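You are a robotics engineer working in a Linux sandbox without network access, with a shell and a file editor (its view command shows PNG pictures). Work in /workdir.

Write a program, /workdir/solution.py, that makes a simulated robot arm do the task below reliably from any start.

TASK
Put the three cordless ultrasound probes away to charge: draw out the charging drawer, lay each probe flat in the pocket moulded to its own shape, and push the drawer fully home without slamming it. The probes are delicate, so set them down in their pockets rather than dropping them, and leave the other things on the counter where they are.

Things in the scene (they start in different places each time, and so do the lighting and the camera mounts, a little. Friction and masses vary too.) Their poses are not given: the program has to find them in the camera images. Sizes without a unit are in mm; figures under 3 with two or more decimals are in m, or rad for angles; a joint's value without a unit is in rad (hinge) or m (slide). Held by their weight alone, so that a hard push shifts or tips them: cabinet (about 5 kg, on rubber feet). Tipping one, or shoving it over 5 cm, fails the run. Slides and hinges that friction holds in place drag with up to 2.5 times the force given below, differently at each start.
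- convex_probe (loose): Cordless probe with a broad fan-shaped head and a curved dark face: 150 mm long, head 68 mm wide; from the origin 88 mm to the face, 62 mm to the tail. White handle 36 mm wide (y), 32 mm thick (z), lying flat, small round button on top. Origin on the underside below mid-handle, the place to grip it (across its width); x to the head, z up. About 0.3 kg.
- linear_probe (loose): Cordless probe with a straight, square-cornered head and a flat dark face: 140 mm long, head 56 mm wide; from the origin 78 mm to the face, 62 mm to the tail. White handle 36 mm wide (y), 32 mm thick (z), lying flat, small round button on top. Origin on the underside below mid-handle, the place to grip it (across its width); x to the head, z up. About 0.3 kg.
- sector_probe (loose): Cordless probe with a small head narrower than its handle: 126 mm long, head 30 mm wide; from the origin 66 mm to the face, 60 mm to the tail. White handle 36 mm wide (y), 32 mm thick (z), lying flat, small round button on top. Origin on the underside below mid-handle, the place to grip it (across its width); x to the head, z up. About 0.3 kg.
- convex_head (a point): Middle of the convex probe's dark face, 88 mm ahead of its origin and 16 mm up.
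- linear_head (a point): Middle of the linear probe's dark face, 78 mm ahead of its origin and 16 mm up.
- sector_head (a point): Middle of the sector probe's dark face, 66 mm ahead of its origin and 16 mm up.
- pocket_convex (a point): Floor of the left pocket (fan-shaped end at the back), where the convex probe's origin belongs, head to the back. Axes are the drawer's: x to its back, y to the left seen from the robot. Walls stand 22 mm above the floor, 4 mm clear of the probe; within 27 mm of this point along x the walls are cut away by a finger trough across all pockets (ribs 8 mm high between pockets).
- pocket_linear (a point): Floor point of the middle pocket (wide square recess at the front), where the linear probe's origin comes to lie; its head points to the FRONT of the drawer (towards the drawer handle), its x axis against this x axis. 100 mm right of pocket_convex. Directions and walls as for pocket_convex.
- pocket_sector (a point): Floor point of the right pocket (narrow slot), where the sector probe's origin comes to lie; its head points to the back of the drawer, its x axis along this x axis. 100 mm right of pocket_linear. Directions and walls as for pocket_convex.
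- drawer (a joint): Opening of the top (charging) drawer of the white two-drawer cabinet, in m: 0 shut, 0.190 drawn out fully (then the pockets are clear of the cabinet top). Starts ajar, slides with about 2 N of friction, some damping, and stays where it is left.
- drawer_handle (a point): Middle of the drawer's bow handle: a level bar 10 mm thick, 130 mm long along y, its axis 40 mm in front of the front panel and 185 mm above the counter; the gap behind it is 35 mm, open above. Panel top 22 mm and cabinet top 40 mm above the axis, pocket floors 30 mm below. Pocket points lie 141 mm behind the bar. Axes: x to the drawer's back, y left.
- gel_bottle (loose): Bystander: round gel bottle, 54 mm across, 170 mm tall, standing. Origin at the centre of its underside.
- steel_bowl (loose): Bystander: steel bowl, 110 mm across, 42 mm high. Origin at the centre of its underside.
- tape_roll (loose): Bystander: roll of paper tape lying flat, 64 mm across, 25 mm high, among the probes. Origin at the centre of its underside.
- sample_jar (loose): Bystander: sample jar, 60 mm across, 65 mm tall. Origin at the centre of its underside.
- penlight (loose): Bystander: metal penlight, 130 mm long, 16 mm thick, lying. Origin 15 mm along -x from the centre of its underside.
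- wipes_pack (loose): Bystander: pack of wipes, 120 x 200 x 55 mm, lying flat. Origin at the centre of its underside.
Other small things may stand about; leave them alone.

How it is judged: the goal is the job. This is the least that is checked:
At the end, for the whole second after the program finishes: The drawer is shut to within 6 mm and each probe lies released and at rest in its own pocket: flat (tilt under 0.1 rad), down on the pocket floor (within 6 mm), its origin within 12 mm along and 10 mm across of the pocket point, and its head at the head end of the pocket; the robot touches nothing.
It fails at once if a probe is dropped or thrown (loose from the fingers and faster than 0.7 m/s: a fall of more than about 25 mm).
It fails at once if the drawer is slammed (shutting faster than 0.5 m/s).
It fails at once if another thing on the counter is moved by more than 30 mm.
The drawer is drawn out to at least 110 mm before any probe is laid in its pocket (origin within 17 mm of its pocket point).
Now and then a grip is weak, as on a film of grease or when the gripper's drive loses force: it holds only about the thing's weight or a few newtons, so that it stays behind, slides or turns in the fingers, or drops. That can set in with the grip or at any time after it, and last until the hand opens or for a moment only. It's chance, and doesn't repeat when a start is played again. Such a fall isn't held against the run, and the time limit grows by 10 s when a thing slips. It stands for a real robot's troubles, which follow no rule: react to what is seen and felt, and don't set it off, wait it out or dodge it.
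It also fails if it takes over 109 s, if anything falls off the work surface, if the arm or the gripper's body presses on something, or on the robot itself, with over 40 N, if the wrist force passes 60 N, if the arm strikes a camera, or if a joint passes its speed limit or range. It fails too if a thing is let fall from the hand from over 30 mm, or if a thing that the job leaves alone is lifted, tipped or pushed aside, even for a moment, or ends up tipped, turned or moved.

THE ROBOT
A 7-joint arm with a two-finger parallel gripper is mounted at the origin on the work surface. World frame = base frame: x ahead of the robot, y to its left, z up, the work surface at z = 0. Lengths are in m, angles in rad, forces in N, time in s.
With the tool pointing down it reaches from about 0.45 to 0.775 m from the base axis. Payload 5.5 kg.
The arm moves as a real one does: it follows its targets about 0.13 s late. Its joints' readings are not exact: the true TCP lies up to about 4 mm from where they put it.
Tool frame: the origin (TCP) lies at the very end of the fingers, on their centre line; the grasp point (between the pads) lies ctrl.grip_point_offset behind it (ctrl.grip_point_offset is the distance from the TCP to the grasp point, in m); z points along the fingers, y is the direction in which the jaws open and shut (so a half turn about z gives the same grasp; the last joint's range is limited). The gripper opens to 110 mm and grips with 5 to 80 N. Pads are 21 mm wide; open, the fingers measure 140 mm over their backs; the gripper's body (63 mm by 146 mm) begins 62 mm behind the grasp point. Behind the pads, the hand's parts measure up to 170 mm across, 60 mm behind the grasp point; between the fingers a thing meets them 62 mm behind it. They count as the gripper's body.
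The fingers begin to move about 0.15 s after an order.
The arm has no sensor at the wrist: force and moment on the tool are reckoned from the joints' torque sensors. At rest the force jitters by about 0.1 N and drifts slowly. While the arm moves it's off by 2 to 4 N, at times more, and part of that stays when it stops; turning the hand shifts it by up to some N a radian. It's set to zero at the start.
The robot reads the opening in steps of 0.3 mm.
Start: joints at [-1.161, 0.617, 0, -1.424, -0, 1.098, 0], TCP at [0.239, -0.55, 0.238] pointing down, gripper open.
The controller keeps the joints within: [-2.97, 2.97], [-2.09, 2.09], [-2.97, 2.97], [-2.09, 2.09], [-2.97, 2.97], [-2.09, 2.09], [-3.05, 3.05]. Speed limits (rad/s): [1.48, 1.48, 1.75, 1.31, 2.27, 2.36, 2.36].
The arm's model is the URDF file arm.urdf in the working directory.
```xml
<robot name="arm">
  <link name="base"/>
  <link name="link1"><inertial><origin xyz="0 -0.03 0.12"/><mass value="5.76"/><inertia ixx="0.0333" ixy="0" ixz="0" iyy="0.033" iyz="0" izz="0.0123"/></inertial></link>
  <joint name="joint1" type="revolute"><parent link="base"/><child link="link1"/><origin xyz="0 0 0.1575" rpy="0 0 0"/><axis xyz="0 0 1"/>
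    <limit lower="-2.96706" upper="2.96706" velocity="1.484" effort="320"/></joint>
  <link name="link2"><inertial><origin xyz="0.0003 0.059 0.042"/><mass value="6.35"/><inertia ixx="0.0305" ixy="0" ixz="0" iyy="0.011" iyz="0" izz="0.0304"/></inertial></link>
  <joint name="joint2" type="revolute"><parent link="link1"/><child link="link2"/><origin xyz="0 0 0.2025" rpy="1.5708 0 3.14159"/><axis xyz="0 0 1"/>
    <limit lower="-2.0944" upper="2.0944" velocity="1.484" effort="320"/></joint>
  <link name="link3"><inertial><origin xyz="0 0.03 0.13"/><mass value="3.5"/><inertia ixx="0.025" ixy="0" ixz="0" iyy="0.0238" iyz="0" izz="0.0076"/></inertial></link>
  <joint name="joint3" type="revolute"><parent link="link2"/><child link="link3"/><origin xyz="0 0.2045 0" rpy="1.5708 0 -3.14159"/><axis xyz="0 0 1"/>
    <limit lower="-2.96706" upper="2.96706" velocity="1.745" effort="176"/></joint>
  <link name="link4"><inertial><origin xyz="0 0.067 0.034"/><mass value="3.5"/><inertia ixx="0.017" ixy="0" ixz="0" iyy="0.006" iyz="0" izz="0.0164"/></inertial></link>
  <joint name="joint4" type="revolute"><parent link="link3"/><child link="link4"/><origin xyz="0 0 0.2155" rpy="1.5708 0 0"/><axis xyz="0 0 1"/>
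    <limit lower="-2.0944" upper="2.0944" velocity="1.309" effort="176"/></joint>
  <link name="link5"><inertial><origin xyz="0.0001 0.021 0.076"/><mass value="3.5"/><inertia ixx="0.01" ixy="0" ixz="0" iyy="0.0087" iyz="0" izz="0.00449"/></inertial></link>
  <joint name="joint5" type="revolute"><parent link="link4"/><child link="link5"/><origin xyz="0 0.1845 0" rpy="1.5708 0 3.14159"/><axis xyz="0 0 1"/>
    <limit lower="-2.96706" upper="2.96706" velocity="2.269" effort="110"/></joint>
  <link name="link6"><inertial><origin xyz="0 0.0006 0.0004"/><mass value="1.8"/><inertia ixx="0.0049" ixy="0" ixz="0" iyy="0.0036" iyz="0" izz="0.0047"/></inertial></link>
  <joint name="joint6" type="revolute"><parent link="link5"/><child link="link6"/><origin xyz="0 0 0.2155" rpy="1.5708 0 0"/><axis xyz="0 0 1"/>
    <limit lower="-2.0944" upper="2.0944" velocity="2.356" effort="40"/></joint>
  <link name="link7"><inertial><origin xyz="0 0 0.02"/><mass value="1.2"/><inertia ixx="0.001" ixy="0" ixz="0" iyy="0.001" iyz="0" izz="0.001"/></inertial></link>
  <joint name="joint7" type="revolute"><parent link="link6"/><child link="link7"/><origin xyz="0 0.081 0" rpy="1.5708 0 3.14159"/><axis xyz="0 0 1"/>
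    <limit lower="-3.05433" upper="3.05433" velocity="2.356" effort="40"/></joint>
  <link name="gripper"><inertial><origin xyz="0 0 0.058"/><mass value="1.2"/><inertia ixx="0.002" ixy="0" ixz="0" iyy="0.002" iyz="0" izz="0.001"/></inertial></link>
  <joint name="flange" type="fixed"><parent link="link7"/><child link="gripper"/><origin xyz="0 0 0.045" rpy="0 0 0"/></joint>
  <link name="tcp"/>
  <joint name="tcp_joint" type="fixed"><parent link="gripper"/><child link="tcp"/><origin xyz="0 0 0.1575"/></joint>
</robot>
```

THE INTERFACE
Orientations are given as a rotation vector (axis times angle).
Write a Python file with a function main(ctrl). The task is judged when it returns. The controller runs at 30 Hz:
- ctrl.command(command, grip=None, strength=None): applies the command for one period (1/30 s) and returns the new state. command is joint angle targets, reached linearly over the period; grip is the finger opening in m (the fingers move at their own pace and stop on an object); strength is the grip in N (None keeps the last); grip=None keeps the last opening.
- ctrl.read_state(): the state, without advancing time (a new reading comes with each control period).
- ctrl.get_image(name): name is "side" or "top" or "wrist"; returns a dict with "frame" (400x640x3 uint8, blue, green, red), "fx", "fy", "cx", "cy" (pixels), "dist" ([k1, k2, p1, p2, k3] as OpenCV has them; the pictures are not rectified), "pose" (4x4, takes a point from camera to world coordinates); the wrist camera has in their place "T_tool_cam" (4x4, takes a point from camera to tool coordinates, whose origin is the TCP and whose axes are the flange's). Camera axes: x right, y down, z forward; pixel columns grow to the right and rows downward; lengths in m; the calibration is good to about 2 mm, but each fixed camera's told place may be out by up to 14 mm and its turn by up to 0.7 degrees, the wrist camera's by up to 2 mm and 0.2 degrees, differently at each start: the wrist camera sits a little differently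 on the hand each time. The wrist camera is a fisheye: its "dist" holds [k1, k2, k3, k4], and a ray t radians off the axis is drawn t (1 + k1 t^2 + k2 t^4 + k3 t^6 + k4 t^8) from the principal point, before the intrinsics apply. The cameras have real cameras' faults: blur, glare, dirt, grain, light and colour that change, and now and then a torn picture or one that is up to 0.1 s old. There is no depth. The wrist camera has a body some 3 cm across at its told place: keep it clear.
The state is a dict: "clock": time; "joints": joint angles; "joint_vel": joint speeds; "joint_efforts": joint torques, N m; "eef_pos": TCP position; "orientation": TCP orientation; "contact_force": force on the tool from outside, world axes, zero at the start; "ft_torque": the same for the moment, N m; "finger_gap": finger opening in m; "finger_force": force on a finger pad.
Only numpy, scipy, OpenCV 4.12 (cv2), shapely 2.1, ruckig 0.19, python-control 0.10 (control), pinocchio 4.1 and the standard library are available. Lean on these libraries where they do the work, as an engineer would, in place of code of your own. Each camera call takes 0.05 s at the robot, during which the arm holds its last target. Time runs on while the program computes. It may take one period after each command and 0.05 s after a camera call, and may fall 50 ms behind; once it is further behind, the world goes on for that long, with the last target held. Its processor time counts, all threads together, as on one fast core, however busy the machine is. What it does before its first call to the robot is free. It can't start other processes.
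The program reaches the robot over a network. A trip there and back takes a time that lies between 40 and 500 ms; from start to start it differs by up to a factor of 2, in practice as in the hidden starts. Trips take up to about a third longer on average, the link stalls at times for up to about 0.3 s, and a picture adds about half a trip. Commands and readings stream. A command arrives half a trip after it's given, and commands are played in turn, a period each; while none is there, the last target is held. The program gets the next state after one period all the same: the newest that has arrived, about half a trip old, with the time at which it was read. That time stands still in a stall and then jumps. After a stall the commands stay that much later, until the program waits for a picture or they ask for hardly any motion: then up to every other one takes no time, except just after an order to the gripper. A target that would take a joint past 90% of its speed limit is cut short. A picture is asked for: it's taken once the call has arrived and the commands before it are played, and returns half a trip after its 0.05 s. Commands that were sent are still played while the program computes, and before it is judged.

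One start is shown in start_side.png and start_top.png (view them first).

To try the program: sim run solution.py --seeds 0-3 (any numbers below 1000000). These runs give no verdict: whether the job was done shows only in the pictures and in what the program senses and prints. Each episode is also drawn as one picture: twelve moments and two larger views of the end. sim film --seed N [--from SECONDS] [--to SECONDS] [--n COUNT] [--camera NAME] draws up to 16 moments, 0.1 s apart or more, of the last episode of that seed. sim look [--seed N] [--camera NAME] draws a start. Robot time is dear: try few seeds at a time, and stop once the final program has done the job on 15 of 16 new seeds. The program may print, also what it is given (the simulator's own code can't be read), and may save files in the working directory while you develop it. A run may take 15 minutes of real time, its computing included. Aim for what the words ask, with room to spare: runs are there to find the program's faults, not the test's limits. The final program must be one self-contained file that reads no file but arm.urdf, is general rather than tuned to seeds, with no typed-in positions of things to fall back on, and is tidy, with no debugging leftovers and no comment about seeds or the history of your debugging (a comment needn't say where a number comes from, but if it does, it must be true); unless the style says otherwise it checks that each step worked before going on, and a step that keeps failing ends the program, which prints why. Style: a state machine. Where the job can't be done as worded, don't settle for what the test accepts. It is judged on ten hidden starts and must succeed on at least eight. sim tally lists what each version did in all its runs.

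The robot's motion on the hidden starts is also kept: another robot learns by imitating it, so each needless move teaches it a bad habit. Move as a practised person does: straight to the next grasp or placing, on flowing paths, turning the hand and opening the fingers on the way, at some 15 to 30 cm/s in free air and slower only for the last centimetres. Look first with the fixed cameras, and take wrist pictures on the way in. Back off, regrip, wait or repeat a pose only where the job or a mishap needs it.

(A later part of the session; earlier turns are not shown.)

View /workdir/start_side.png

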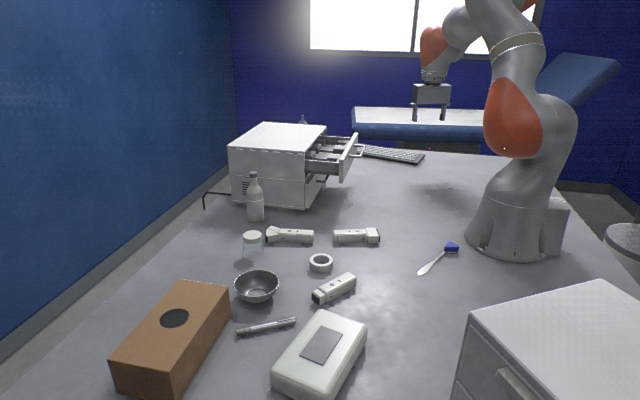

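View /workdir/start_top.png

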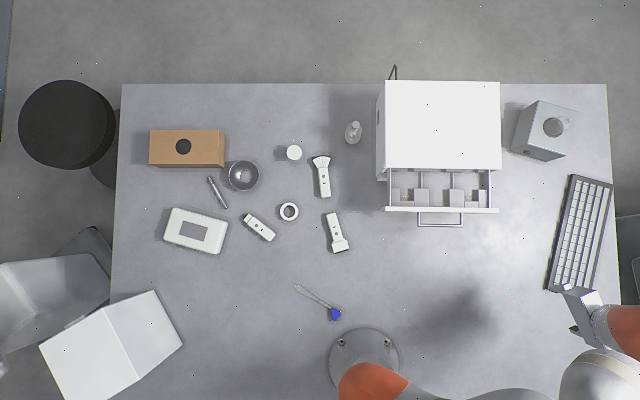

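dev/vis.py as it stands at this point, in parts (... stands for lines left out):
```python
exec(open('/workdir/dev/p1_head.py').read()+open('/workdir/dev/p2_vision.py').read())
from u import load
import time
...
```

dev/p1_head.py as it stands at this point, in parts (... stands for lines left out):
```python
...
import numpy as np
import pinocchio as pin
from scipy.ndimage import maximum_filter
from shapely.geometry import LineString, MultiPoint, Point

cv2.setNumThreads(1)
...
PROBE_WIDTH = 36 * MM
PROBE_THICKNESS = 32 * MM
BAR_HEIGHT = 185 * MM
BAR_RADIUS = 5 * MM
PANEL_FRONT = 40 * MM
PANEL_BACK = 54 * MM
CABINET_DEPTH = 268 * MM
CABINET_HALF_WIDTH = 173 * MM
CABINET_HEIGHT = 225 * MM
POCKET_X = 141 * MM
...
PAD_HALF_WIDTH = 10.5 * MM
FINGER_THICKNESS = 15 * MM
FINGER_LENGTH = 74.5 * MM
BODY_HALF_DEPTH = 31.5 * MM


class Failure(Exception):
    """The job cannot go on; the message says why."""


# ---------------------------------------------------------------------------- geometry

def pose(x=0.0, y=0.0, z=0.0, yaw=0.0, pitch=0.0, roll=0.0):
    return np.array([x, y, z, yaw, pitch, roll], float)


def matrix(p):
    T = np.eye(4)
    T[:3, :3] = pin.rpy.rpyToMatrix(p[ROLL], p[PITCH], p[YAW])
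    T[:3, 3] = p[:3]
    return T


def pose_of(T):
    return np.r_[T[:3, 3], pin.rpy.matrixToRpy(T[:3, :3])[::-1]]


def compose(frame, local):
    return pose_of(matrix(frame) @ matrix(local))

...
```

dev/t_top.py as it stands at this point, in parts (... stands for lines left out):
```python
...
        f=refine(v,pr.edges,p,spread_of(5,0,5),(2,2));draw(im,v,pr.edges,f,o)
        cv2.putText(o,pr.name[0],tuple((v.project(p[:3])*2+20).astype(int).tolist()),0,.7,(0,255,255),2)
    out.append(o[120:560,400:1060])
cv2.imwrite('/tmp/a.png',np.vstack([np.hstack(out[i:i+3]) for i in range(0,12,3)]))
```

```bash
cd /workdir; python3 - <<'E'
import re
t=open('dev/p2_vision.py').read()
def rep(a,b):
    global t
    assert a in t,a
    t=t.replace(a,b)
rep("[(114, -34), (114, -76)]","[(114, -76), (114, -34)]")
rep("[(54, 173), (54, -173), (322, -173), (322, 173), (54, 173)]","[(54, 175), (54, -175), (324, -175), (324, 175), (54, 175)]")
rep("line(PANEL, [(40, 168), (40, -168)], 207, 2, step=6)","line(PANEL, [(40, 168), (40, -168)], 207, 2, step=8)")
rep("line(PANEL, [(54, -168), (54, 168)], 207, 2, step=12)","line(PANEL, [(54, -168), (54, 168)], 207, 2, step=8)")
rep("[(42, -171), (52, -171)]","[(42, -171.5), (52, -171.5)]")
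rep("    line(TRAY, [(233, 136), (233, 64)], 177, step=4),\n","")
rep("155.5, 2.5, 6","155.5, 2.2, 6")
rep("MARKS, HANDLE, HEAD, CABINET, PANEL, BOW, TRAY, PINS = range(8)","MARKS, HANDLE, HEAD, CABINET, PANEL, TRAY, PINS = range(7)")
rep("np.linspace(-0.1, 0.1, 21), (FINGER_LENGTH,))))","np.linspace(-0.1, 0.1, 21), (BODY_RIM,))))")
rep("""[(46, -28), (71, -28)], 31, 3""","[(46, -28), (71, -28)], 28, 3")
rep("""[(74, -25), (74, 25)], 31, 3""","[(74, -25), (74, 25)], 28, 3")
a=t.index("    def slopes(");b=t.index("@dataclass\nclass Fit")
t=t[:a]+'''    def slopes(self, grid):
        """Directions in which brightness falls over a grid of points, of length 1 at clear edges."""
        grey, clear = self.sample(self.project(grid))
        level = np.log(cv2.GaussianBlur(grey, (0, 0), 0.7) + 15)
        slope = -np.dstack([cv2.Sobel(level, -1, 0, 1), cv2.Sobel(level, -1, 1, 0)]) / 8
        size = np.linalg.norm(slope, axis=2, keepdims=True)
        floor = max(3 * float(np.median(size[clear])), 0.01) if clear.any() else 1.0
        return slope / np.hypot(size, floor) * clear[..., None]


def match(view, edges, guess, span, yaws, cell):
    """Score a thing turned by each of `yaws` and shifted by up to `span` (x, y) from `guess`.

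    Returns the scores, indexed [yaw, x, y], and a function from such an index to the pose.
    """
    points = placed(edges, np.r_[pose(), guess[OPENING:]])
    outline = points + edges["normal"] * edges["radius"][:, None]
    middle = (outline.max(0) + outline.min(0)) / 2 * [1, 1, 0]
    outline -= middle
    half = int(np.linalg.norm(outline[:, :Z], axis=1).max() / cell) + 2
    cells = np.ceil(np.broadcast_to(span, 2) / cell).astype(int)
    xs, ys = (middle[k] + cell * np.arange(-cells[k] - half, cells[k] + half + 1) for k in (X, Y))
    heights = points[:, Z] + edges["radius"]
    layers = np.round(heights / (15 * MM))
    turns = [matrix(pose(yaw=yaw))[:3, :3] for yaw in yaws]
    scores = np.zeros((len(yaws), *(2 * cells + 1)), np.float32)
    for layer in np.unique(layers):
        chosen = layers == layer
        grid = np.stack(np.meshgrid(xs, ys, [heights[chosen].mean()], indexing="ij"), -1)[:, :, 0]
        slopes = view.slopes(transform(matrix(guess), grid))
        for score, turn in zip(scores, turns):
            template = np.zeros((2 * half + 1, 2 * half + 1, 2), np.float32)
            spots = np.round(outline[chosen] @ turn[:Z].T / cell).astype(int) + half
            np.add.at(template, tuple(spots.T), edges["normal"][chosen] @ turn[:Z].T)
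            score += cv2.matchTemplate(slopes, template, cv2.TM_CCORR) / len(edges)

    def pose_at(index):
        turn, i, j = index
        origin = np.array([xs[i + half], ys[j + half], 0]) - turns[turn] @ middle
        return np.r_[compose(guess, pose(*origin, yaws[turn])), guess[OPENING:]]

    return scores, pose_at


def best_match(view, edges, guess, span, yaws, cell):
    scores, pose_at = match(view, edges, guess, span, yaws, cell)
    return float(scores.max()), pose_at(np.unravel_index(scores.argmax(), scores.shape))


'''+t[b:]
a=t.index("def survey_drawer")
t=t[:a]+'''def survey_drawer(view):
    """Find the cabinet and its drawer anywhere ahead of the robot in the top picture."""
    top, panel = parts(DRAWER_EDGES, CABINET), parts(DRAWER_EDGES, PANEL)
    _, shut = best_match(view, top, np.r_[pose(0.5), 0], (0.25, 0.6), degrees(36, 3), 6 * MM)
    shut = refine(view, top, shut, np.r_[spread_of(10, 15, 3), 0], (4, 3, 2)).pose
    half = compose(shut, pose(-DRAWER_TRAVEL / 2))
    _, drawer = best_match(view, panel, half, (DRAWER_TRAVEL / 2, 0), [0], 2 * MM)
    start = np.r_[drawer, relative(drawer, shut)[X]]
    fit = refine(view, np.r_[top, panel], start, np.r_[spread_of(10, 15, 3), 10 * MM], (3, 2, 2))
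    if fit.support(CABINET) < 0.6 or fit.support(PANEL) < 0.3:
        return None
    return np.r_[at_height(fit.pose, 0), fit.pose[OPENING]]


def survey_probes(view, probes, centre, span):
    """Find level probes around `centre`: the best (score, pose) of each, no two at one place."""
    scores, pose_at = match(view, HANDLE_SIDES, centre, span, degrees(85, 10), 4 * MM)
    best = scores.max(0)
    spots = np.argwhere(best == maximum_filter(best, 17))
    spots = spots[np.argsort(-best[tuple(spots.T)])[:8]]
    handles = [pose_at((scores[:, i, j].argmax(), i, j)) for i, j in spots]
    yaws = np.r_[degrees(5, 5), degrees(5, 5) + np.pi]
    options = [[best_match(view, probe.edges, handle, (45 * MM, 18 * MM), yaws, 3 * MM) for handle in handles]
               for probe in probes]
    apart = (choice for choice in itertools.product(*options)
             if all(np.linalg.norm(a[1][:Z] - b[1][:Z]) > PROBE_WIDTH
                    for a, b in itertools.combinations(choice, 2)))
    return max(apart, key=lambda choice: sum(score for score, _ in choice), default=[(0, centre)] * len(probes))


def fit_drawer(view, guess, span):
    """The drawer's pose from a wrist picture, if it is within `span` of `guess`; else None."""
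    inside = DRAWER_EDGES["point"][:, X] > PANEL_BACK + guess[OPENING] - 15 * MM
    edges = DRAWER_EDGES[~(inside & np.isin(DRAWER_EDGES["part"], (TRAY, PINS)))]
    in_view = view.sample(view.project(placed(edges, guess))[None])[1][0]
    _, start = best_match(view, edges[in_view & (edges["part"] != CABINET)], guess, span, degrees(1.5, 1.5), 2 * MM)
    if np.any(in_view & (edges["part"] == CABINET)):
        front = edges[(edges["part"] == CABINET) & (edges["normal"][:, X] < -0.5)]
        _, shifted = best_match(view, front, start, (8 * MM, 0), [0], 2 * MM)
        start[OPENING] += relative(start, shifted)[X]
    fit = refine(view, edges, start, np.r_[spread_of(3, 1.5, 1), 3 * MM])
    good = fit.count(PANEL, TRAY, PINS) >= 40 and fit.support(PANEL, TRAY, PINS) > 0.45
    return fit if good else None


def fit_probe(view, probe, guesses, span, yaws, spread):
    """A probe's pose from a wrist picture, if it is right side up near one of `guesses`; else None."""
    matches = [best_match(view, probe.edges, guess, span, yaws, 1.5 * MM) for guess in guesses]
    matches.sort(key=lambda found: -found[0])
    fits = [refine(view, probe.edges, start, spread, (8, 6, 4, 3, 2)) for _, start in matches[:3]]
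    fit = max(fits, key=lambda fit: fit.count(MARKS, HANDLE, HEAD))
    good = fit.support(MARKS) > 0.55 and fit.support(HANDLE, HEAD) > 0.5
    return fit if good else None


'''
open('dev/p2_vision.py','w').write(t)
t=open('dev/p1_head.py').read()
rep("CABINET_DEPTH = 268 * MM\nCABINET_HALF_WIDTH = 173 * MM","DRAWER_TRAVEL = 190 * MM\nDRAWER_HALF_WIDTH = 150 * MM  # inside\nBAR_HALF_LENGTH = 70 * MM\nCABINET_DEPTH = 270 * MM\nCABINET_HALF_WIDTH = 175 * MM")
rep("BAR_RADIUS = 5 * MM\n","")
rep("BODY_HALF_DEPTH = 31.5 * MM\n",'''BODY_HALF_DEPTH = 31.5 * MM
BODY_HALF_WIDTH = 85 * MM
BODY_RIM = 85 * MM        # height of the body's edge that cuts off the wrist picture
CAMERA_REACH = 90 * MM    # how far the wrist camera's body stands out from the fingers
BAR_CONTACT = 16.2 * MM   # TCP to the bar's axis when the fingers' edges touch the bar

# How the job is done.
CRUISE = 0.27             # m/s
ACCELERATION = 0.9        # m/s^2
TURN_LEVER = 0.22         # a turn of 1 rad takes as long as this much travel
HOOK_GAP = 50 * MM
HOOK_DEPTH = 12 * MM      # fingertips below the bar's axis
PULL_TO = 186 * MM        # just short of the end stop, against which the cabinet would tip
OPEN_ENOUGH = 180 * MM
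PICK_GAP = 56 * MM
HOLD_GAP = 28 * MM        # a little under a probe's thickness
RELEASE_GAP = 50 * MM
GRIP_HEIGHT = 13 * MM     # fingertips above the probe's underside
FIRM = 25.0               # N, for carrying
EASED = 7.0               # N, lets a probe give in the fingers as it touches down
BUMP = 30.0               # N, a change of wrist force that stops any move
LOOK_ABOVE = 87 * MM      # wrist pictures of a probe are taken this far above its grasp
EMPTY_HEIGHT = 245 * MM   # clears the cabinet
CARRY_HEIGHT = 280 * MM   # clears the drawer even if the probe swings head down
''')
open('dev/p1_head.py','w').write(t)
E
cat > dev/p3_arm.py <<'E'
# ---------------------------------------------------------------------------- the arm

@dataclass
class Leg:
    """A straight stretch of a path.  `grip` (opening, strength) is ordered as it begins."""
    to: np.ndarray
    speed: float = CRUISE
    blend: float = 0.0  # the corner at its end is rounded off over this distance
    grip: tuple | None = None


def distance(a, b):
    step = np.asarray(b) - a
    return np.maximum(np.linalg.norm(step[..., :YAW], axis=-1),
                      TURN_LEVER * np.linalg.norm(step[..., YAW:], axis=-1))


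def trace(start, legs):
    """Poses closely spaced along the rounded path, and the leg that leads to each."""
    corners = [start] + [leg.to for leg in legs]
    poses, owners = [start], [0]
    for k, leg in enumerate(legs):
        length = distance(corners[k], leg.to)
        onward = distance(leg.to, corners[k + 2]) if k + 1 < len(legs) else 0.0
        blend = min(leg.blend, length / 2, onward / 2)
        entry = leg.to + (corners[k] - leg.to) * blend / max(length, 1e-9)
        new = list(np.linspace(poses[-1], entry, int(distance(poses[-1], entry) / MM) + 3)[1:])
        if blend > 0:
            out = leg.to + (corners[k + 2] - leg.to) * blend / onward
            t = np.linspace(0, 1, int(2 * blend / MM) + 3)[1:, None]
            new += list((1 - t) ** 2 * entry + 2 * t * (1 - t) * leg.to + t ** 2 * out)
        poses += new
        owners += [k] * len(new)
    poses, owners = np.array(poses), np.array(owners)
    moving = np.r_[True, distance(poses[:-1], poses[1:]) > 1e-7]
    return poses[moving], owners[moving]


def schedule(start, legs, pace):
    """One pose a period along the legs, within their speeds and the acceleration limit."""
    poses, owners = trace(start, legs)
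    if len(poses) < 3:
        return np.array([legs[-1].to]), np.array([len(legs) - 1])
    steps = distance(poses[:-1], poses[1:])
    heading = np.diff(poses[:, :YAW], axis=0) / steps[:, None]
    bend = np.linalg.norm(np.diff(heading, axis=0), axis=1) / steps[1:]
    speed = np.array([leg.speed for leg in legs])[owners]
    speed[1:-1] = np.minimum(speed[1:-1], np.sqrt(1.5 * ACCELERATION / (bend + 1e-9)))
    speed[[0, -1]] = 0
    ramp = 2 * ACCELERATION * np.r_[0, np.cumsum(steps)]
    square = np.minimum(np.minimum.accumulate(speed ** 2 - ramp) + ramp,
                        np.minimum.accumulate((speed ** 2 + ramp)[::-1])[::-1] - ramp)
    speed = pace * np.sqrt(np.maximum(square, 0))
    times = np.r_[0, np.cumsum(2 * steps / (speed[:-1] + speed[1:]))]
    window = np.hanning(7)[1:-1]
    ticks = np.arange(-3, np.ceil(times[-1] / PERIOD) + 5) * PERIOD
    place = np.interp(ticks, times, np.arange(len(poses)))
    path = np.array([np.convolve(np.interp(place, np.arange(len(poses)), column), window / window.sum(), "valid")
                     for column in poses.T]).T
    return path, owners[place[2:-2].astype(int)]


class Arm:
    """Streams hand paths to the controller and takes pictures.  Joint 3 is left where it is."""

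    MOVED = [0, 1, 3, 4, 5, 6]

    def __init__(self, ctrl):
        self.model = pin.buildModelFromUrdf("arm.urdf")
        self.data = self.model.createData()
        self.tcp = self.model.getFrameId("tcp")
        self.ctrl = ctrl
        self.state = ctrl.read_state()
        self.joints = np.array(self.state["joints"], float)
        self.hand = pose_of(self.forward(self.joints) @ TOOL_IN_HAND)
        self.order = (None, None)

    @property
    def gap(self):
        return self.state["finger_gap"]

    @property
    def force(self):
        return np.array(self.state["contact_force"])

    def forward(self, joints):
        pin.forwardKinematics(self.model, self.data, joints)
        return pin.updateFramePlacement(self.model, self.data, self.tcp).homogeneous

    def solve(self, hand, joints):
        target = matrix(hand) @ TOOL_IN_HAND
        joints = joints.copy()
        for _ in range(20):
            now = self.forward(joints)
            error = np.r_[target[:3, 3] - now[:3, 3], pin.log3(target[:3, :3] @ now[:3, :3].T)]
            if np.abs(error).max() < 1e-5:
                if np.all(np.abs(joints) < self.model.upperPositionLimit - 0.02):
                    return joints
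                break
            jacobian = pin.computeFrameJacobian(self.model, self.data, joints, self.tcp, pin.LOCAL_WORLD_ALIGNED)
            joints[self.MOVED] += np.linalg.solve(jacobian[:, self.MOVED], error)
        raise Failure(f"the arm cannot reach {np.round(hand[:YAW], 3)}")

    @staticmethod
    def unwound(hand):
        """The same pose with its yaw brought within the range of the last joint."""
        bearing = np.arctan2(hand[Y], hand[X])
        return np.r_[hand[:YAW], bearing + np.clip(wrap(hand[YAW] - bearing), -2.95, 2.95), hand[PITCH:]]

    def plan(self, legs):
        pace = 1.0
        while True:
            path, owners = schedule(self.hand, legs, pace)
            joints = np.array(list(itertools.accumulate(path, lambda q, hand: self.solve(hand, q),
                                                        initial=self.joints)))
            load = np.max(np.abs(np.diff(joints, axis=0)) / PERIOD / self.model.velocityLimit)
            if load < 0.82:
                return path, joints[1:], owners
            pace *= 0.78 / load

    def tick(self):
        opening, strength = self.order
        self.state = self.ctrl.command(self.joints, grip=opening, strength=strength)
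        self.order = (None, None)

    def move(self, legs, stop=None):
        """Follow the legs.  If `stop()` or a bump calls for it, brake on the path and return False."""
        path, joints, owners = self.plan(legs)
        rest = self.force
        place, rate, begun, last = -1.0, 1.0, 0, len(path) - 1
        while place < last:
            if rate < 1 or (stop and stop()) or np.linalg.norm(self.force - rest) > BUMP:
                rate -= 0.2
                if rate < 0.1:
                    return False
            place = float(np.clip(place + rate, 0, last))
            k, share = int(place), place % 1
            for leg in legs[begun:owners[k] + 1]:
                self.order = leg.grip or self.order
            begun = owners[k] + 1
            self.hand = (1 - share) * path[k] + share * path[min(k + 1, last)]
            self.joints = (1 - share) * joints[k] + share * joints[min(k + 1, last)]
            self.tick()
        return rate == 1

    def wait(self, until, limit):
        """Hold still until `until()` is true, or for `limit` seconds; returns which."""
        for _ in range(round(limit / PERIOD)):
            if until():
                return True
            self.tick()
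        return until()

    def grip(self, opening, strength, until):
        self.order = (opening, strength)
        self.tick()
        return self.wait(until, 1.5)

    def top_view(self):
        image = self.ctrl.get_image("top")
        return View(image, np.asarray(image["pose"]))

    def wrist_view(self, settle=0.2):
        """A wrist picture, taken once the arm has had `settle` seconds to reach its last target."""
        self.wait(lambda: False, settle)
        image = self.ctrl.get_image("wrist")
        self.state = self.ctrl.read_state()
        view = View(image, matrix(self.hand) @ TOOL_IN_HAND @ image["T_tool_cam"])
        view.hide_hand(self.hand, self.gap)
        return view


E
cat > dev/p4_job.py <<'E'
# ---------------------------------------------------------------------------- the job

def footprint(frame, xs, ys):
    return MultiPoint(transform(matrix(frame), box(xs, ys, (0,)))[:, :Z]).convex_hull


class Job:
    """The state machine.  Each state is a method that returns the next state, or None when done.

    survey > sight_drawer > pull > (sight_probe > grasp > carry > sight_pocket > lay > release) x 3 > shut
    After a slip: search (probe lost), put_back (probe askew in the fingers), make_room (drawer in the way).
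    """

    TRIES = 4

    def __init__(self, ctrl):
        self.arm = Arm(ctrl)
        self.drawer = None      # pose and opening, as the wrist camera sees them
        self.top_error = 0.0    # what to add to the top camera's positions
        self.bar_error = 0.0    # how far behind its seen place the fingers meet the bar
        self.drag = 0.0         # pad force that it takes to move the drawer
        self.waiting = list(PROBES)
        self.homes = {}         # where each probe lay at the start
        self.poses = {}         # where each probe was last seen
        self.fallen = set()     # probes that may no longer lie level
        self.held = None        # pose of the current probe in the hand
        self.setbacks = {}

    def run(self):
        state = self.survey
        while state:
            state = state()

    @property
    def probe(self):
        return self.waiting[0]

    def setback(self, reason, next_state):
        """Report a step that failed and go to `next_state`, unless it has failed too often."""
        self.setbacks[reason] = self.setbacks.get(reason, 0) + 1
        if self.setbacks[reason] >= self.TRIES:
            raise Failure(f"{reason}, {self.TRIES} times")
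        print(f"{self.arm.state['clock']:.1f} s: {reason}")
        return next_state

    # ---- where things are

    def at_drawer(self, x, z):
        return self.arm.unwound(compose(self.drawer, pose(x, 0, z)))

    def furniture(self, opening=None):
        """Outline of the cabinet with its drawer as it stands, or at another opening."""
        opening = self.drawer[OPENING] if opening is None else opening
        frame = compose(self.drawer, pose(self.drawer[OPENING] - opening))
        body = footprint(frame, (PANEL_FRONT, PANEL_BACK + opening + CABINET_DEPTH),
                         (-CABINET_HALF_WIDTH, CABINET_HALF_WIDTH))
        return body.union(footprint(frame, (-5 * MM, PANEL_FRONT), (-BAR_HALF_LENGTH, BAR_HALF_LENGTH)))

    def has_room(self, hand, opening=None):
        outline = footprint(hand, (-BODY_HALF_DEPTH, BODY_HALF_DEPTH), (-BODY_HALF_WIDTH, BODY_HALF_WIDTH))
        outline = outline.union(footprint(hand, (0, CAMERA_REACH), (-15 * MM, 15 * MM)))
        return hand[Z] > POCKET_FLOOR or outline.distance(self.furniture(opening)) > 6 * MM

    def grasp_pose(self, lying):
        """The hand's pose for gripping the current probe so that its pocket is under the camera later."""
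        hand = compose(lying, pose(self.probe.grip_x, 0, GRIP_HEIGHT, self.probe.pocket[YAW]))
        hand[ROLL] = 0
        if lying[Z] > POCKET_FLOOR - 20 * MM:
            reach = PICK_GAP / 2 + FINGER_THICKNESS
            fingers = footprint(hand, (-PAD_HALF_WIDTH, PAD_HALF_WIDTH), (-reach, reach))
            trough = footprint(self.drawer, POCKET_X + np.array([-1, 1]) * TROUGH_HALF_LENGTH,
                               (-DRAWER_HALF_WIDTH, DRAWER_HALF_WIDTH))
            if not trough.contains(fingers.buffer(2 * MM)):
                hand[Z] = max(hand[Z], self.drawer[Z] + POCKET_RIM + 5 * MM)
        return self.arm.unwound(hand)

    def laying_pose(self):
        return self.arm.unwound(compose(compose(self.drawer, self.probe.pocket), inverse(self.held)))

    def seated(self, lying):
        off = relative(compose(self.drawer, self.probe.pocket), lying)
        return np.all(np.abs(off) < [7 * MM, 6 * MM, 6 * MM, 8 * DEG, 5 * DEG, 8 * DEG])

    def holding(self):
        return self.arm.gap > HOLD_GAP + 2 * MM

    def hide_others(self, view):
        for probe, lying in self.poses.items():
            if probe is not self.probe:
                view.hide(transform(matrix(lying), probe.corners()))

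    def route(self, goal, height, grip=None):
        """Legs from here to `goal`: straight up from where things lie, and at `height` near the cabinet."""
        start = self.arm.hand
        zone = self.furniture().buffer(80 * MM)
        track = LineString([start[:Z], goal[:Z]])
        legs = []
        if track.length < 40 * MM and goal[Z] > start[Z] + 30 * MM:
            legs.append(Leg(at_height(start, (start[Z] + goal[Z]) / 2), blend=30 * MM))
        elif track.length >= 40 * MM:
            lift = height if zone.contains(Point(start[:Z])) else 90 * MM
            if start[Z] < lift - 5 * MM:
                start = at_height(start, lift)
                legs.append(Leg(start, blend=38 * MM))
            crossing = track.intersection(zone)
            if not crossing.is_empty:
                shares = [track.project(Point(xy), normalized=True) for xy in get_coordinates(crossing)]
                for share in (min(shares), max(shares)):
                    via = start + share * (goal - start)
                    if share > 0.01 and via[Z] < height - 5 * MM:
                        legs.append(Leg(at_height(via, height), blend=70 * MM))
        legs.append(Leg(goal))
        legs[min(1, len(legs) - 1)].grip = grip
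        return legs

    def travel(self, legs):
        if not self.arm.move(legs):
            raise Failure("the hand bumped into something on its way")

    # ---- opening the drawer

    def survey(self):
        view = self.arm.top_view()
        self.drawer = survey_drawer(view)
        if self.drawer is None:
            return self.setback("the top camera does not show the cabinet", self.survey)
        found = survey_probes(view, PROBES, pose(0.55), (0.27, 0.7))
        if min(score for score, _ in found) < 0.6:
            return self.setback("the top camera does not show all three probes", self.survey)
        self.poses = {probe: lying for probe, (_, lying) in zip(PROBES, found)}
        return self.sight_drawer

    def sight_drawer(self):
        """Look from where both the front panel and the cabinet's edge are in the picture."""
        look = self.at_drawer(max(PANEL_BACK + self.drawer[OPENING] - 72 * MM, 22 * MM), 280 * MM)
        self.travel(self.route(look, EMPTY_HEIGHT, (HOOK_GAP, FIRM)))
        fit = fit_drawer(self.arm.wrist_view(), self.drawer, 44 * MM)
        if fit is None:
            return self.setback("the wrist camera does not show the drawer", self.sight_drawer)
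        shift = pose(*(fit.pose - self.drawer)[:Z])
        self.top_error += shift
        self.poses = {probe: lying + shift for probe, lying in self.poses.items()}
        self.drawer = fit.pose
        if fit.count(CABINET) < 12:
            return self.setback("the wrist camera does not show the cabinet's edge", self.sight_drawer)
        return self.pull

    def pull(self):
        """Hook both fingers behind the bar and draw the drawer out."""
        depth = BAR_HEIGHT - HOOK_DEPTH
        hook = 22 * MM + self.bar_error
        stroke = PULL_TO - self.drawer[OPENING]
        end = BAR_CONTACT + self.bar_error - stroke
        legs = self.route(self.at_drawer(hook, 235 * MM), 235 * MM, (HOOK_GAP, FIRM))
        legs[-1].blend = 25 * MM
        legs += [Leg(self.at_drawer(hook, depth), 0.14, 5 * MM),
                 Leg(self.at_drawer(hook - 10 * MM, depth), 0.07),
                 Leg(self.at_drawer(min(end + 15 * MM, hook - 10 * MM), depth), 0.17),
                 Leg(self.at_drawer(end, depth), 0.06)]
        if not self.arm.move(legs):
            raise Failure("the hand met too much resistance at the drawer's handle")
        expected = np.r_[compose(self.drawer, pose(-stroke)), PULL_TO]
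        fit = fit_drawer(self.arm.wrist_view(), expected, 8 * MM) or fit_drawer(self.arm.wrist_view(), expected, 8 * MM)
        if fit is None:
            return self.setback("the drawer did not follow the hand", self.sight_drawer)
        moved = -relative(self.drawer, fit.pose)[X]
        self.drawer = np.r_[compose(self.drawer, pose(-moved)), self.drawer[OPENING] + moved]
        self.bar_error = relative(self.drawer, self.arm.hand)[X] - BAR_CONTACT
        self.drag = self.arm.state["finger_force"]
        if self.drawer[OPENING] < OPEN_ENOUGH:
            return self.setback("the drawer is not out far enough", self.pull)
        return self.sight_probe

    # ---- fetching a probe

    def sight_probe(self):
        guess = self.poses[self.probe]
        grasp = self.grasp_pose(guess)
        if not self.has_room(grasp):
            return self.make_room
        look = pose(*grasp[:Z], grasp[Z] + LOOK_ABOVE, grasp[YAW])
        legs = self.route(look, EMPTY_HEIGHT, (PICK_GAP, FIRM))
        if self.hooked():
            legs[0].to = legs[0].to + compose(at_height(self.arm.hand, 0), pose(5 * MM)) - at_height(self.arm.hand, 0)
        self.travel(legs)
        spread = spread_of(3, 8, 3, 8, 8) if self.probe in self.fallen else spread_of(3, 1.5, 3)
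        turned = compose(guess, pose(yaw=np.pi))
        for _ in range(2):
            fit = fit_probe(self.arm.wrist_view(), self.probe, [guess, turned], 35 * MM, degrees(9, 3), spread)
            if fit:
                break
        else:
            return self.setback(f"the {self.probe.name} is not where it was last seen", self.search)
        self.poses[self.probe] = fit.pose
        self.homes.setdefault(self.probe, fit.pose)
        if self.seated(fit.pose):
            return self.next_probe()
        if abs(wrap(fit.pose[YAW] - guess[YAW])) > 30 * DEG:
            return self.setback(f"the {self.probe.name} points another way than it seemed", self.sight_probe)
        return self.grasp

    def hooked(self):
        x, y, z = relative(self.drawer, self.arm.hand)[:YAW]
        return 0 < x < PANEL_FRONT and abs(y) < BAR_HALF_LENGTH and z < BAR_HEIGHT

    def grasp(self):
        arm, lying = self.arm, self.poses[self.probe]
        hand = self.grasp_pose(lying)
        if not self.has_room(hand):
            return self.make_room
        if not arm.move([Leg(compose(hand, pose(z=45 * MM)), 0.2, 20 * MM),
                         Leg(compose(hand, pose(z=10 * MM)), 0.15), Leg(hand, 0.07)]):
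            return self.setback(f"the fingers bumped on the way to the {self.probe.name}", self.sight_probe)
        arm.grip(HOLD_GAP, FIRM, lambda: arm.gap < PROBE_WIDTH + 1.5 * MM and
                 (arm.state["finger_force"] > 1 or not self.holding()))
        if abs(arm.gap - PROBE_WIDTH) > 2 * MM:
            self.open_fingers()
            return self.setback(f"the fingers did not close on the {self.probe.name}", self.sight_probe)
        seen = relative(hand, lying)
        self.held = pose(seen[X], 0, seen[Z], self.probe.pocket[YAW], seen[PITCH])
        return self.carry if self.drawer[OPENING] >= OPEN_ENOUGH else self.put_back

    def open_fingers(self, gap=PICK_GAP):
        if not self.arm.grip(gap, FIRM, lambda: self.arm.gap > gap - 3 * MM):
            raise Failure("the fingers do not open")

    def carry(self):
        goal = self.laying_pose()
        if self.arm.move(self.route(pose(*goal[:Z], CARRY_HEIGHT, goal[YAW]), CARRY_HEIGHT),
                         stop=lambda: not self.holding()):
            return self.sight_pocket
        if self.holding():
            raise Failure(f"the {self.probe.name} bumped into something on its way")
        return self.lost()

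    # ---- putting it away

    def sight_pocket(self):
        """One picture shows both how the probe sits in the fingers and where its pocket is."""
        hand = self.arm.hand
        for _ in range(2):
            view = self.arm.wrist_view()
            if not self.holding():
                return self.lost()
            fit = self.fit_held(view)
            if fit:
                break
        else:
            return self.setback(f"the {self.probe.name} has turned in the fingers", self.put_back)
        self.held = relative(hand, fit.pose)
        self.hide_others(view)
        view.hide(transform(matrix(fit.pose), self.probe.corners()))
        drawer = fit_drawer(view, self.drawer, 10 * MM)
        if drawer is None:
            return self.setback(f"the {self.probe.name}'s pocket is not to be seen", self.sight_pocket)
        self.drawer = drawer.pose
        if self.drawer[OPENING] < OPEN_ENOUGH:
            return self.setback("the drawer has slid in again", self.put_back)
        tip = inverse(self.held)
        if abs(tip[X]) > 13 * MM or tip[Z] < 7 * MM or abs(tip[PITCH]) > 15 * DEG:
            return self.setback(f"the {self.probe.name} has slid in the fingers", self.put_back)
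        return self.lay

    def fit_held(self, view):
        pivot = pose(z=12 * MM)
        spread = spread_of(3, 2, 1, 3)
        for pitches in ([0], degrees(18, 6)):
            guesses = [compose(compose(self.arm.hand, pivot + pose(pitch=pitch)), self.held - pivot) for pitch in pitches]
            fit = fit_probe(view, self.probe, guesses, (15 * MM, 5 * MM), [0], spread)
            if fit:
                return fit
        return None

    def lay(self):
        """Lower the probe into its pocket, with the grip eased at the end, until the floor bears it."""
        arm, hand = self.arm, self.laying_pose()
        hanging = arm.force[Z]

        def above(height):
            return at_height(hand, hand[Z] + height)

        def borne():
            return arm.state["eef_pos"][Z] < hand[Z] + 5 * MM and arm.force[Z] > hanging + 4

        arm.move([Leg(above(55 * MM), 0.2, 25 * MM), Leg(above(24 * MM), 0.16),
                  Leg(above(4 * MM), 0.08, grip=(HOLD_GAP, EASED)), Leg(hand, 0.025),
                  Leg(above(-5 * MM), 0.005)], stop=lambda: borne() or not self.holding())
        if not self.holding():
            return self.lost()
        if arm.hand[Z] > hand[Z] + 5 * MM:
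            arm.order = (HOLD_GAP, FIRM)
            return self.setback(f"the {self.probe.name} caught on its pocket's rim", self.carry)
        return self.release

    def release(self):
        self.open_fingers(RELEASE_GAP)
        guess = compose(self.drawer, self.probe.pocket)
        fit = fit_probe(self.arm.wrist_view(settle=0), self.probe, [guess], 10 * MM, degrees(3, 3), spread_of(3, 2, 2, 2))
        self.poses[self.probe] = fit.pose if fit else guess
        if fit and self.seated(fit.pose):
            return self.next_probe()
        self.fallen.add(self.probe)
        return self.setback(f"the {self.probe.name} is not seen seated in its pocket", self.sight_probe)

    def next_probe(self):
        print(f"{self.arm.state['clock']:.1f} s: the {self.probe.name} is in its pocket")
        self.waiting.pop(0)
        return self.sight_probe if self.waiting else self.shut

    # ---- shutting the drawer

    def shut(self):
        """Push the bar with the fingers' edges, creeping at the end until the stop is felt."""
        arm, depth = self.arm, BAR_HEIGHT - HOOK_DEPTH
        touch = self.bar_error - BAR_CONTACT
        home = touch + self.drawer[OPENING]

        def resisted():
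            near = relative(self.drawer, pose(*arm.state["eef_pos"]))[X] > home - 4 * MM
            return arm.state["finger_force"] > (self.drag + 2 if near else self.drag + 8)

        legs = self.route(self.at_drawer(touch - 14 * MM, 235 * MM), 235 * MM, (HOOK_GAP, FIRM))
        legs[-1].blend = 30 * MM
        legs += [Leg(self.at_drawer(touch - 14 * MM, depth), 0.18, 10 * MM),
                 Leg(self.at_drawer(touch + 5 * MM, depth), 0.08)]
        legs += [Leg(self.at_drawer(home - 25 * MM, depth), 0.17), Leg(self.at_drawer(home - 5 * MM, depth), 0.06),
                 Leg(self.at_drawer(home - 0.8 * MM, depth), 0.02), Leg(self.at_drawer(home + 4 * MM, depth), 0.0025)]
        stopped = not arm.move(legs, stop=resisted)
        reached = relative(self.drawer, pose(*arm.state["eef_pos"]))[X]
        here = relative(self.drawer, arm.hand)[X]
        self.travel([Leg(self.at_drawer(here - 25 * MM, depth), 0.15, 12 * MM),
                     Leg(self.at_drawer(here - 35 * MM, EMPTY_HEIGHT))])
        self.drawer = np.r_[compose(self.drawer, pose(self.drawer[OPENING])), 0]
        if not stopped or reached < home - 4 * MM:
            raise Failure("the drawer did not come to its stop where it should")
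        print(f"{arm.state['clock']:.1f} s: the drawer is shut")
        return self.sight_probe if self.waiting else None

    # ---- after a slip

    def lost(self):
        """The fingers are empty.  A probe that had hardly left the ground is still where it was."""
        x, y, z = self.arm.state["eef_pos"]
        self.fallen.add(self.probe)
        self.arm.order = (PICK_GAP, FIRM)
        reason = f"the {self.probe.name} slipped out of the fingers"
        last = self.poses[self.probe]
        if np.hypot(x - last[X], y - last[Y]) < 20 * MM and z < last[Z] + 100 * MM:
            return self.setback(reason, self.sight_probe)
        self.poses[self.probe] = pose(x, y)
        return self.setback(reason, self.search)

    def search(self):
        """Look down from high above where the probe went, then with the top camera."""
        spot = self.poses[self.probe]
        look = self.arm.unwound(pose(*spot[:Z], CARRY_HEIGHT, self.drawer[YAW]))
        self.travel(self.route(look, EMPTY_HEIGHT, (0.11, FIRM)))
        view = self.arm.wrist_view(settle=0.4)
        self.hide_others(view)
        fits = []
        for z, span in ((0, (0.2, 0.3)), (POCKET_FLOOR + 5 * MM, (0.1, 0.17)), (POCKET_RIM, (0.1, 0.17))):
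            (_, guess), = survey_probes(view, [self.probe], compose(at_height(look, z), pose(-30 * MM)), span)
            fits.append(fit_probe(view, self.probe, [guess], 6 * MM, degrees(3, 3), spread_of(5, 10, 3, 8, 8)))
        fit = max(filter(None, fits), key=lambda fit: fit.count(MARKS, HANDLE, HEAD), default=None)
        self.fallen.add(self.probe)
        if fit:
            self.poses[self.probe] = fit.pose
            return self.sight_probe
        view = self.arm.top_view()
        self.hide_others(view)
        (score, lying), = survey_probes(view, [self.probe], pose(0.55), (0.27, 0.7))
        if score > 0.7:
            self.poses[self.probe] = lying + self.top_error
            return self.sight_probe
        self.poses[self.probe] = compose(self.drawer, pose(POCKET_X))
        return self.setback(f"the {self.probe.name} is not to be found lying right side up", self.search)

    def put_back(self):
        """Lay the probe where it first lay, on an arc that rolls it level about its head, and let go."""
        hand = self.grasp_pose(self.homes[self.probe])
        head = compose(self.homes[self.probe], pose(self.probe.face))
        radius = self.probe.face - self.probe.grip_x
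        outward = (hand - head)[:Z] / np.linalg.norm((hand - head)[:Z])
        arc = [np.r_[head[:Z] + outward * radius * np.cos(angle), hand[Z] + radius * np.sin(angle), hand[YAW:]]
               for angle in np.linspace(70, 0, 6) * DEG]
        legs = self.route(at_height(arc[0], arc[0][Z] + 30 * MM), CARRY_HEIGHT)
        legs[-1].blend = 15 * MM
        legs += [Leg(arc[0], 0.1, 10 * MM)] + [Leg(point, 0.07, 10 * MM, (HOLD_GAP, EASED)) for point in arc[1:]]
        arrived = self.arm.move(legs, stop=lambda: not self.holding())
        if not self.holding():
            return self.lost()
        if not arrived:
            raise Failure(f"the {self.probe.name} bumped into something while being put back")
        self.open_fingers()
        self.poses[self.probe] = self.homes[self.probe]
        return self.sight_probe if self.drawer[OPENING] >= OPEN_ENOUGH else self.pull

    def make_room(self):
        """The open drawer is in the hand's way: shut it, move the probe clear, and open it again."""
        if self.drawer[OPENING] == 0 or not self.has_room(self.grasp_pose(self.poses[self.probe]), opening=0):
            raise Failure(f"the {self.probe.name} lies too close to the cabinet to be gripped")
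        return self.setback(f"the drawer is in the way of the {self.probe.name}", self.shut)


def main(ctrl):
    try:
        Job(ctrl).run()
    except Failure as failure:
        print(f"Stopped: {failure}.")
E
sed -i 's/^from shapely.geometry import LineString, MultiPoint, Point/from shapely import LineString, MultiPoint, Point, get_coordinates/' dev/p1_head.py
cat > dev/hook.py <<'E'

# ---- dev logging
import pickle, time as _t
_L=dict(pics=[],log=[],ev=[],fits=[])
def _fp(p): return ' '.join('%.1f'%x for x in np.r_[p[:3]*1e3,wrap(p[3:6])/DEG,p[6:]*1e3])
class _C:
    def __init__(s,c): s.c=c
    def read_state(s): return s.c.read_state()
    def command(s,q,**k):
        st=s.c.command(q,**k);_L['log'].append((_J.arm.hand.copy(),st,k));return st
    def get_image(s,n):
        im=s.c.get_image(n);d=dict(im);d.update(name=n,cmd=_J.arm.hand.copy(),st=s.c.read_state(),state=_L['ev'][-1][1]);_L['pics'].append(d);return im
def _wrap(f):
    def g(view,*a):
        r=f(view,*a);_L['fits'].append((len(_L['pics'])-1,f.__name__,[x.name if isinstance(x,Probe) else x for x in a],None if r is None else (r.pose,r.part,r.seen,r.found),np.packbits(view.clear)));return r
    return g
fit_drawer=_wrap(fit_drawer);fit_probe=_wrap(fit_probe)
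def main(ctrl):
    global _J
    _J=Job(_C(ctrl));st=_J.survey;name='data/run_%09d.pkl'%(_t.time()*1e3%1e9);print(name)
    try:
        while st:
            _L['ev'].append((_J.arm.state['clock'],st.__name__,len(_L['log']),_J.waiting[0].name if _J.waiting else '',None if _J.drawer is None else _J.drawer.copy(),_J.held,_J.bar_error,_J.drag))
            st=st()
    except Failure as f: print('Stopped:',f)
    finally: pickle.dump(_L,open(name,'wb'))
E
cat > dev/go.sh <<'E'
cd /workdir; cat dev/p1_head.py dev/p2_vision.py dev/p3_arm.py dev/p4_job.py > solution.py; cat solution.py dev/hook.py $2 > dev/try.py
sim run dev/try.py --seeds $1 | tee /tmp/o.txt | grep -v 'data/run'
python3 - <<'P'
import re,os
t=open('/tmp/o.txt').read()
for m in re.finditer(r'seed (\d+): .*?(data/run_\w+\.pkl)',t,re.S):
    if os.path.exists(m[2]): os.rename(m[2],'data/r%s.pkl'%m[1])
P
E
cat > dev/rep.py <<'E'
from vis import *
import sys
def rep(s,pic=True):
    L=load('../data/r%s.pkl'%s);out={}
    for e in L['ev']: print('%5.1f %-13s'%e[:2],'|',fp(e[4]) if e[4] is not None else '','|',fp(e[5]) if e[5] is not None and e[1] in('carry','lay') else '','%.1f %.1f'%(e[6]*1e3,e[7]))
    for i,n,a,r,cl in L['fits']:
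        im=L['pics'][i];v=wview(im);v.clear=np.unpackbits(cl).reshape(400,640)
        if r is None: print(i,im['state'],n,'FAILED');out.setdefault(i,(255*(im['frame']/255.)**.7).astype(np.uint8));continue
        f=Fit(*r)
        if n=='fit_probe': e=[p for p in PROBES if p.name==a[0]][0].edges;ks=(MARKS,HANDLE,HEAD)
        else: e=drawer_edges(a[0]);ks=(CABINET,PANEL,TRAY,PINS)
        print(i,'%-13s'%im['state'],n[4:10].ljust(6),fp(f.pose),' '.join('%d/%.2f'%(f.count(k),f.support(k)) for k in ks))
        out[i]=draw(im,v,e,f,out.get(i),k=1)
    o=list(out.values());o+=[o[0]*0]*(-len(o)%3)
    cv2.imwrite('/tmp/a.png',np.vstack([np.hstack(o[i:i+3]) for i in range(0,len(o),3)]))
rep(sys.argv[1])
E
python3 - <<'E'
t=open('/workdir/dev/p2_vision.py').read()
a='''    inside = DRAWER_EDGES["point"][:, X] > PANEL_BACK + guess[OPENING] - 15 * MM
    edges = DRAWER_EDGES[~(inside & np.isin(DRAWER_EDGES["part"], (TRAY, PINS)))]
'''
assert a in t
t=t.replace(a,"    edges = drawer_edges(guess)\n").replace("def placed(",'''def drawer_edges(drawer):
    """The edges that are not under the cabinet's top."""
    inside = DRAWER_EDGES["point"][:, X] > PANEL_BACK + drawer[OPENING] - 15 * MM
    return DRAWER_EDGES[~(inside & np.isin(DRAWER_EDGES["part"], (TRAY, PINS)))]


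def placed(''')
open('/workdir/dev/p2_vision.py','w').write(t)
E
cd dev; python3 t_top.py && bash go.sh 1 && python3 rep.py 1
```

```text
0   490.3  -206.3     0.0   -11.8     0.0     0.0   109.4 0.99 0.99 t 0.10 0.23 [0.95, 0.96, 0.95]
1   494.4  -188.2     0.0    -0.5     0.0     0.0    85.2 0.99 0.50 t 0.09 0.22 [0.91, 0.96, 0.96]
2   535.1  -204.0     0.0   -10.4     0.0     0.0    62.8 0.98 0.97 t 0.09 0.23 [0.92, 0.95, 0.95]
3   516.0  -240.6     0.0    -4.7     0.0     0.0    65.9 1.00 1.00 t 0.09 0.23 [0.96, 0.96, 0.95]
4   482.6  -197.6     0.0   -11.1     0.0     0.0   106.5 0.85 0.46 t 0.08 0.22 [0.94, 0.95, 0.94]
5   527.9  -196.0     0.0    -8.7     0.0     0.0    63.6 0.99 1.00 t 0.09 0.22 [0.96, 0.98, 0.92]
6   468.2  -220.7     0.0    -6.7     0.0     0.0   119.9 1.00 1.00 t 0.09 0.22 [0.93, 0.95, 0.94]
7   515.1  -192.2     0.0    -8.5     0.0     0.0    78.9 1.00 1.00 t 0.09 0.22 [0.93, 0.97, 0.96]
8   506.3  -226.7     0.0    -8.6     0.0     0.0    87.8 1.00 0.82 t 0.09 0.23 [0.96, 0.96, 0.94]
9   503.4  -225.1     0.0    -2.8     0.0     0.0   103.3 0.99 0.91 t 0.09 0.22 [0.85, 0.91, 0.93]
10   517.3  -215.7     0.0    -4.6     0.0     0.0    68.1 1.00 0.77 t 0.09 0.22 [0.93, 0.96, 0.97]
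11   500.9  -206.5     0.0   -10.9     0.0     0.0    68.2 0.99 0.96 t 0.09 0.22 [0.92, 0.93, 0.93]
seed 1: ran (38.99 s, 0.61 s of it while the program computed)
  peaks (forces smoothed over 0.04 s; joint_speed as a share of its limit): {'wrist_N': 21.87, 'joint_speed': 0.37}
  printed:
    15.3 s: the sector probe is in its pocket
    21.1 s: the linear probe slipped out of the fingers
    29.6 s: the linear probe is in its pocket
    36.2 s: the convex probe's pocket is not to be seen
    36.6 s: the convex probe's pocket is not to be seen
    37.1 s: the convex probe's pocket is not to be seen
    Stopped: the convex probe's pocket is not to be seen, 4 times
seed 1 drawn, picture: /workdir/pics/film_17_1.png
1 run
  0.0 survey        |  |  0.0 0.0
  0.0 sight_drawer  |   494.4  -188.2     0.0    -0.5     0.0     0.0    85.2 |  0.0 0.0
  3.2 pull          |   508.3  -204.7     1.2    -0.5     0.0     0.0    79.4 |  0.0 0.0
  5.7 sight_probe   |   400.8  -203.7     1.2    -0.5     0.0     0.0   186.9 |  0.9 2.1
  8.5 grasp         |   400.8  -203.7     1.2    -0.5     0.0     0.0   186.9 |  0.9 2.1
  9.8 carry         |   400.8  -203.7     1.2    -0.5     0.0     0.0   186.9 |    -2.0     0.0   -13.0     0.0     0.0     0.0 0.9 2.1
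 12.6 sight_pocket  |   400.8  -203.7     1.2    -0.5     0.0     0.0   186.9 |  0.9 2.1
 13.1 lay           |   400.6  -204.5     1.9    -0.5     0.0     0.0   185.9 |    -2.7     2.9   -11.6     0.4     1.3     0.0 0.9 2.1
 14.7 release       |   400.6  -204.5     1.9    -0.5     0.0     0.0   185.9 |  0.9 2.1
 15.3 sight_probe   |   400.6  -204.5     1.9    -0.5     0.0     0.0   185.9 |  0.9 2.1
 19.1 grasp         |   400.6  -204.5     1.9    -0.5     0.0     0.0   185.9 |  0.9 2.1
 20.4 carry         |   400.6  -204.5     1.9    -0.5     0.0     0.0   185.9 |     6.0     0.0   -13.0  -180.0     0.0     0.0 0.9 2.1
 21.1 sight_probe   |   400.6  -204.5     1.9    -0.5     0.0     0.0   185.9 |  0.9 2.1
 22.3 grasp         |   400.6  -204.5     1.9    -0.5     0.0     0.0   185.9 |  0.9 2.1
 23.6 carry         |   400.6  -204.5     1.9    -0.5     0.0     0.0   185.9 |     6.0     0.0   -13.0  -180.0     0.0     0.0 0.9 2.1
 26.6 sight_pocket  |   400.6  -204.5     1.9    -0.5     0.0     0.0   185.9 |  0.9 2.1
 27.1 lay           |   401.2  -203.7     1.2    -0.6     0.0     0.0   185.7 |     4.0     3.3   -13.1  -179.2    -1.7     0.0 0.9 2.1
 29.0 release       |   401.2  -203.7     1.2    -0.6     0.0     0.0   185.7 |  0.9 2.1
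 29.6 sight_probe   |   401.2  -203.7     1.2    -0.6     0.0     0.0   185.7 |  0.9 2.1
 32.4 grasp         |   401.2  -203.7     1.2    -0.6     0.0     0.0   185.7 |  0.9 2.1
 33.7 carry         |   401.2  -203.7     1.2    -0.6     0.0     0.0   185.7 |    -8.0     0.0   -13.0     0.0     0.0     0.0 0.9 2.1
 35.8 sight_pocket  |   401.2  -203.7     1.2    -0.6     0.0     0.0   185.7 |  0.9 2.1
 36.2 sight_pocket  |   401.2  -203.7     1.2    -0.6     0.0     0.0   185.7 |  0.9 2.1
 36.6 sight_pocket  |   401.2  -203.7     1.2    -0.6     0.0     0.0   185.7 |  0.9 2.1
 37.1 sight_pocket  |   401.2  -203.7     1.2    -0.6     0.0     0.0   185.7 |  0.9 2.1
1 sight_drawer  drawer   508.3  -204.7     1.2    -0.5     0.0     0.0    79.4 49/1.00 94/1.00 72/0.95 36/1.00
2 pull          drawer   400.8  -204.3     0.4    -0.6     0.0     0.0   186.0 0/0.00 44/0.88 62/0.90 32/0.89
3 sight_probe   probe    602.7   169.8    -0.2    -9.7     0.0     0.0 28/1.00 50/0.71 24/1.00
4 sight_pocket  probe    540.2  -302.1   268.4    -0.1     1.3     0.0 28/1.00 9/0.47 21/0.88
4 sight_pocket  drawer   400.6  -204.5     1.9    -0.5     0.0     0.0   185.9 28/0.85 15/0.79 80/0.82 31/0.86
5 release       probe    540.5  -305.5   156.4    -0.9     1.3     0.0 26/0.93 32/1.00 24/1.00
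6 sight_probe   probe    469.4   367.8    -0.8  -170.9     0.0     0.0 28/1.00 60/0.91 32/0.97
7 sight_probe   probe    467.7   370.9    -2.2  -171.0    -0.9    -0.1 28/1.00 65/0.98 31/0.94
8 sight_pocket  probe    539.7  -202.5   266.9  -179.7    -1.7     0.0 25/0.89 35/0.73 0/0.00
8 sight_pocket  drawer   401.2  -203.7     1.2    -0.6     0.0     0.0   185.7 45/0.96 40/0.89 64/0.94 18/1.00
9 release       probe    543.8  -205.4   154.6   178.7    -0.4     0.0 28/1.00 48/0.83 0/0.00
10 sight_probe   probe    435.6   117.2    -0.7    30.5     0.0     0.0 28/1.00 67/0.93 44/1.00
11 sight_pocket  probe    542.8  -102.1   267.5    -1.3     1.3     0.0 22/1.00 9/0.53 32/0.73
11 sight_pocket fit_drawer FAILED
12 sight_pocket  probe    542.8  -102.0   267.5    -1.3     1.3     0.0 22/1.00 10/0.59 31/0.70
12 sight_pocket fit_drawer FAILED
13 sight_pocket  probe    542.8  -102.0   267.5    -1.4     1.3     0.0 22/1.00 9/0.53 31/0.70
13 sight_pocket fit_drawer FAILED
14 sight_pocket  probe    542.8  -102.0   267.5    -1.4     1.3     0.0 22/1.00 9/0.53 32/0.73
14 sight_pocket fit_drawer FAILED
```

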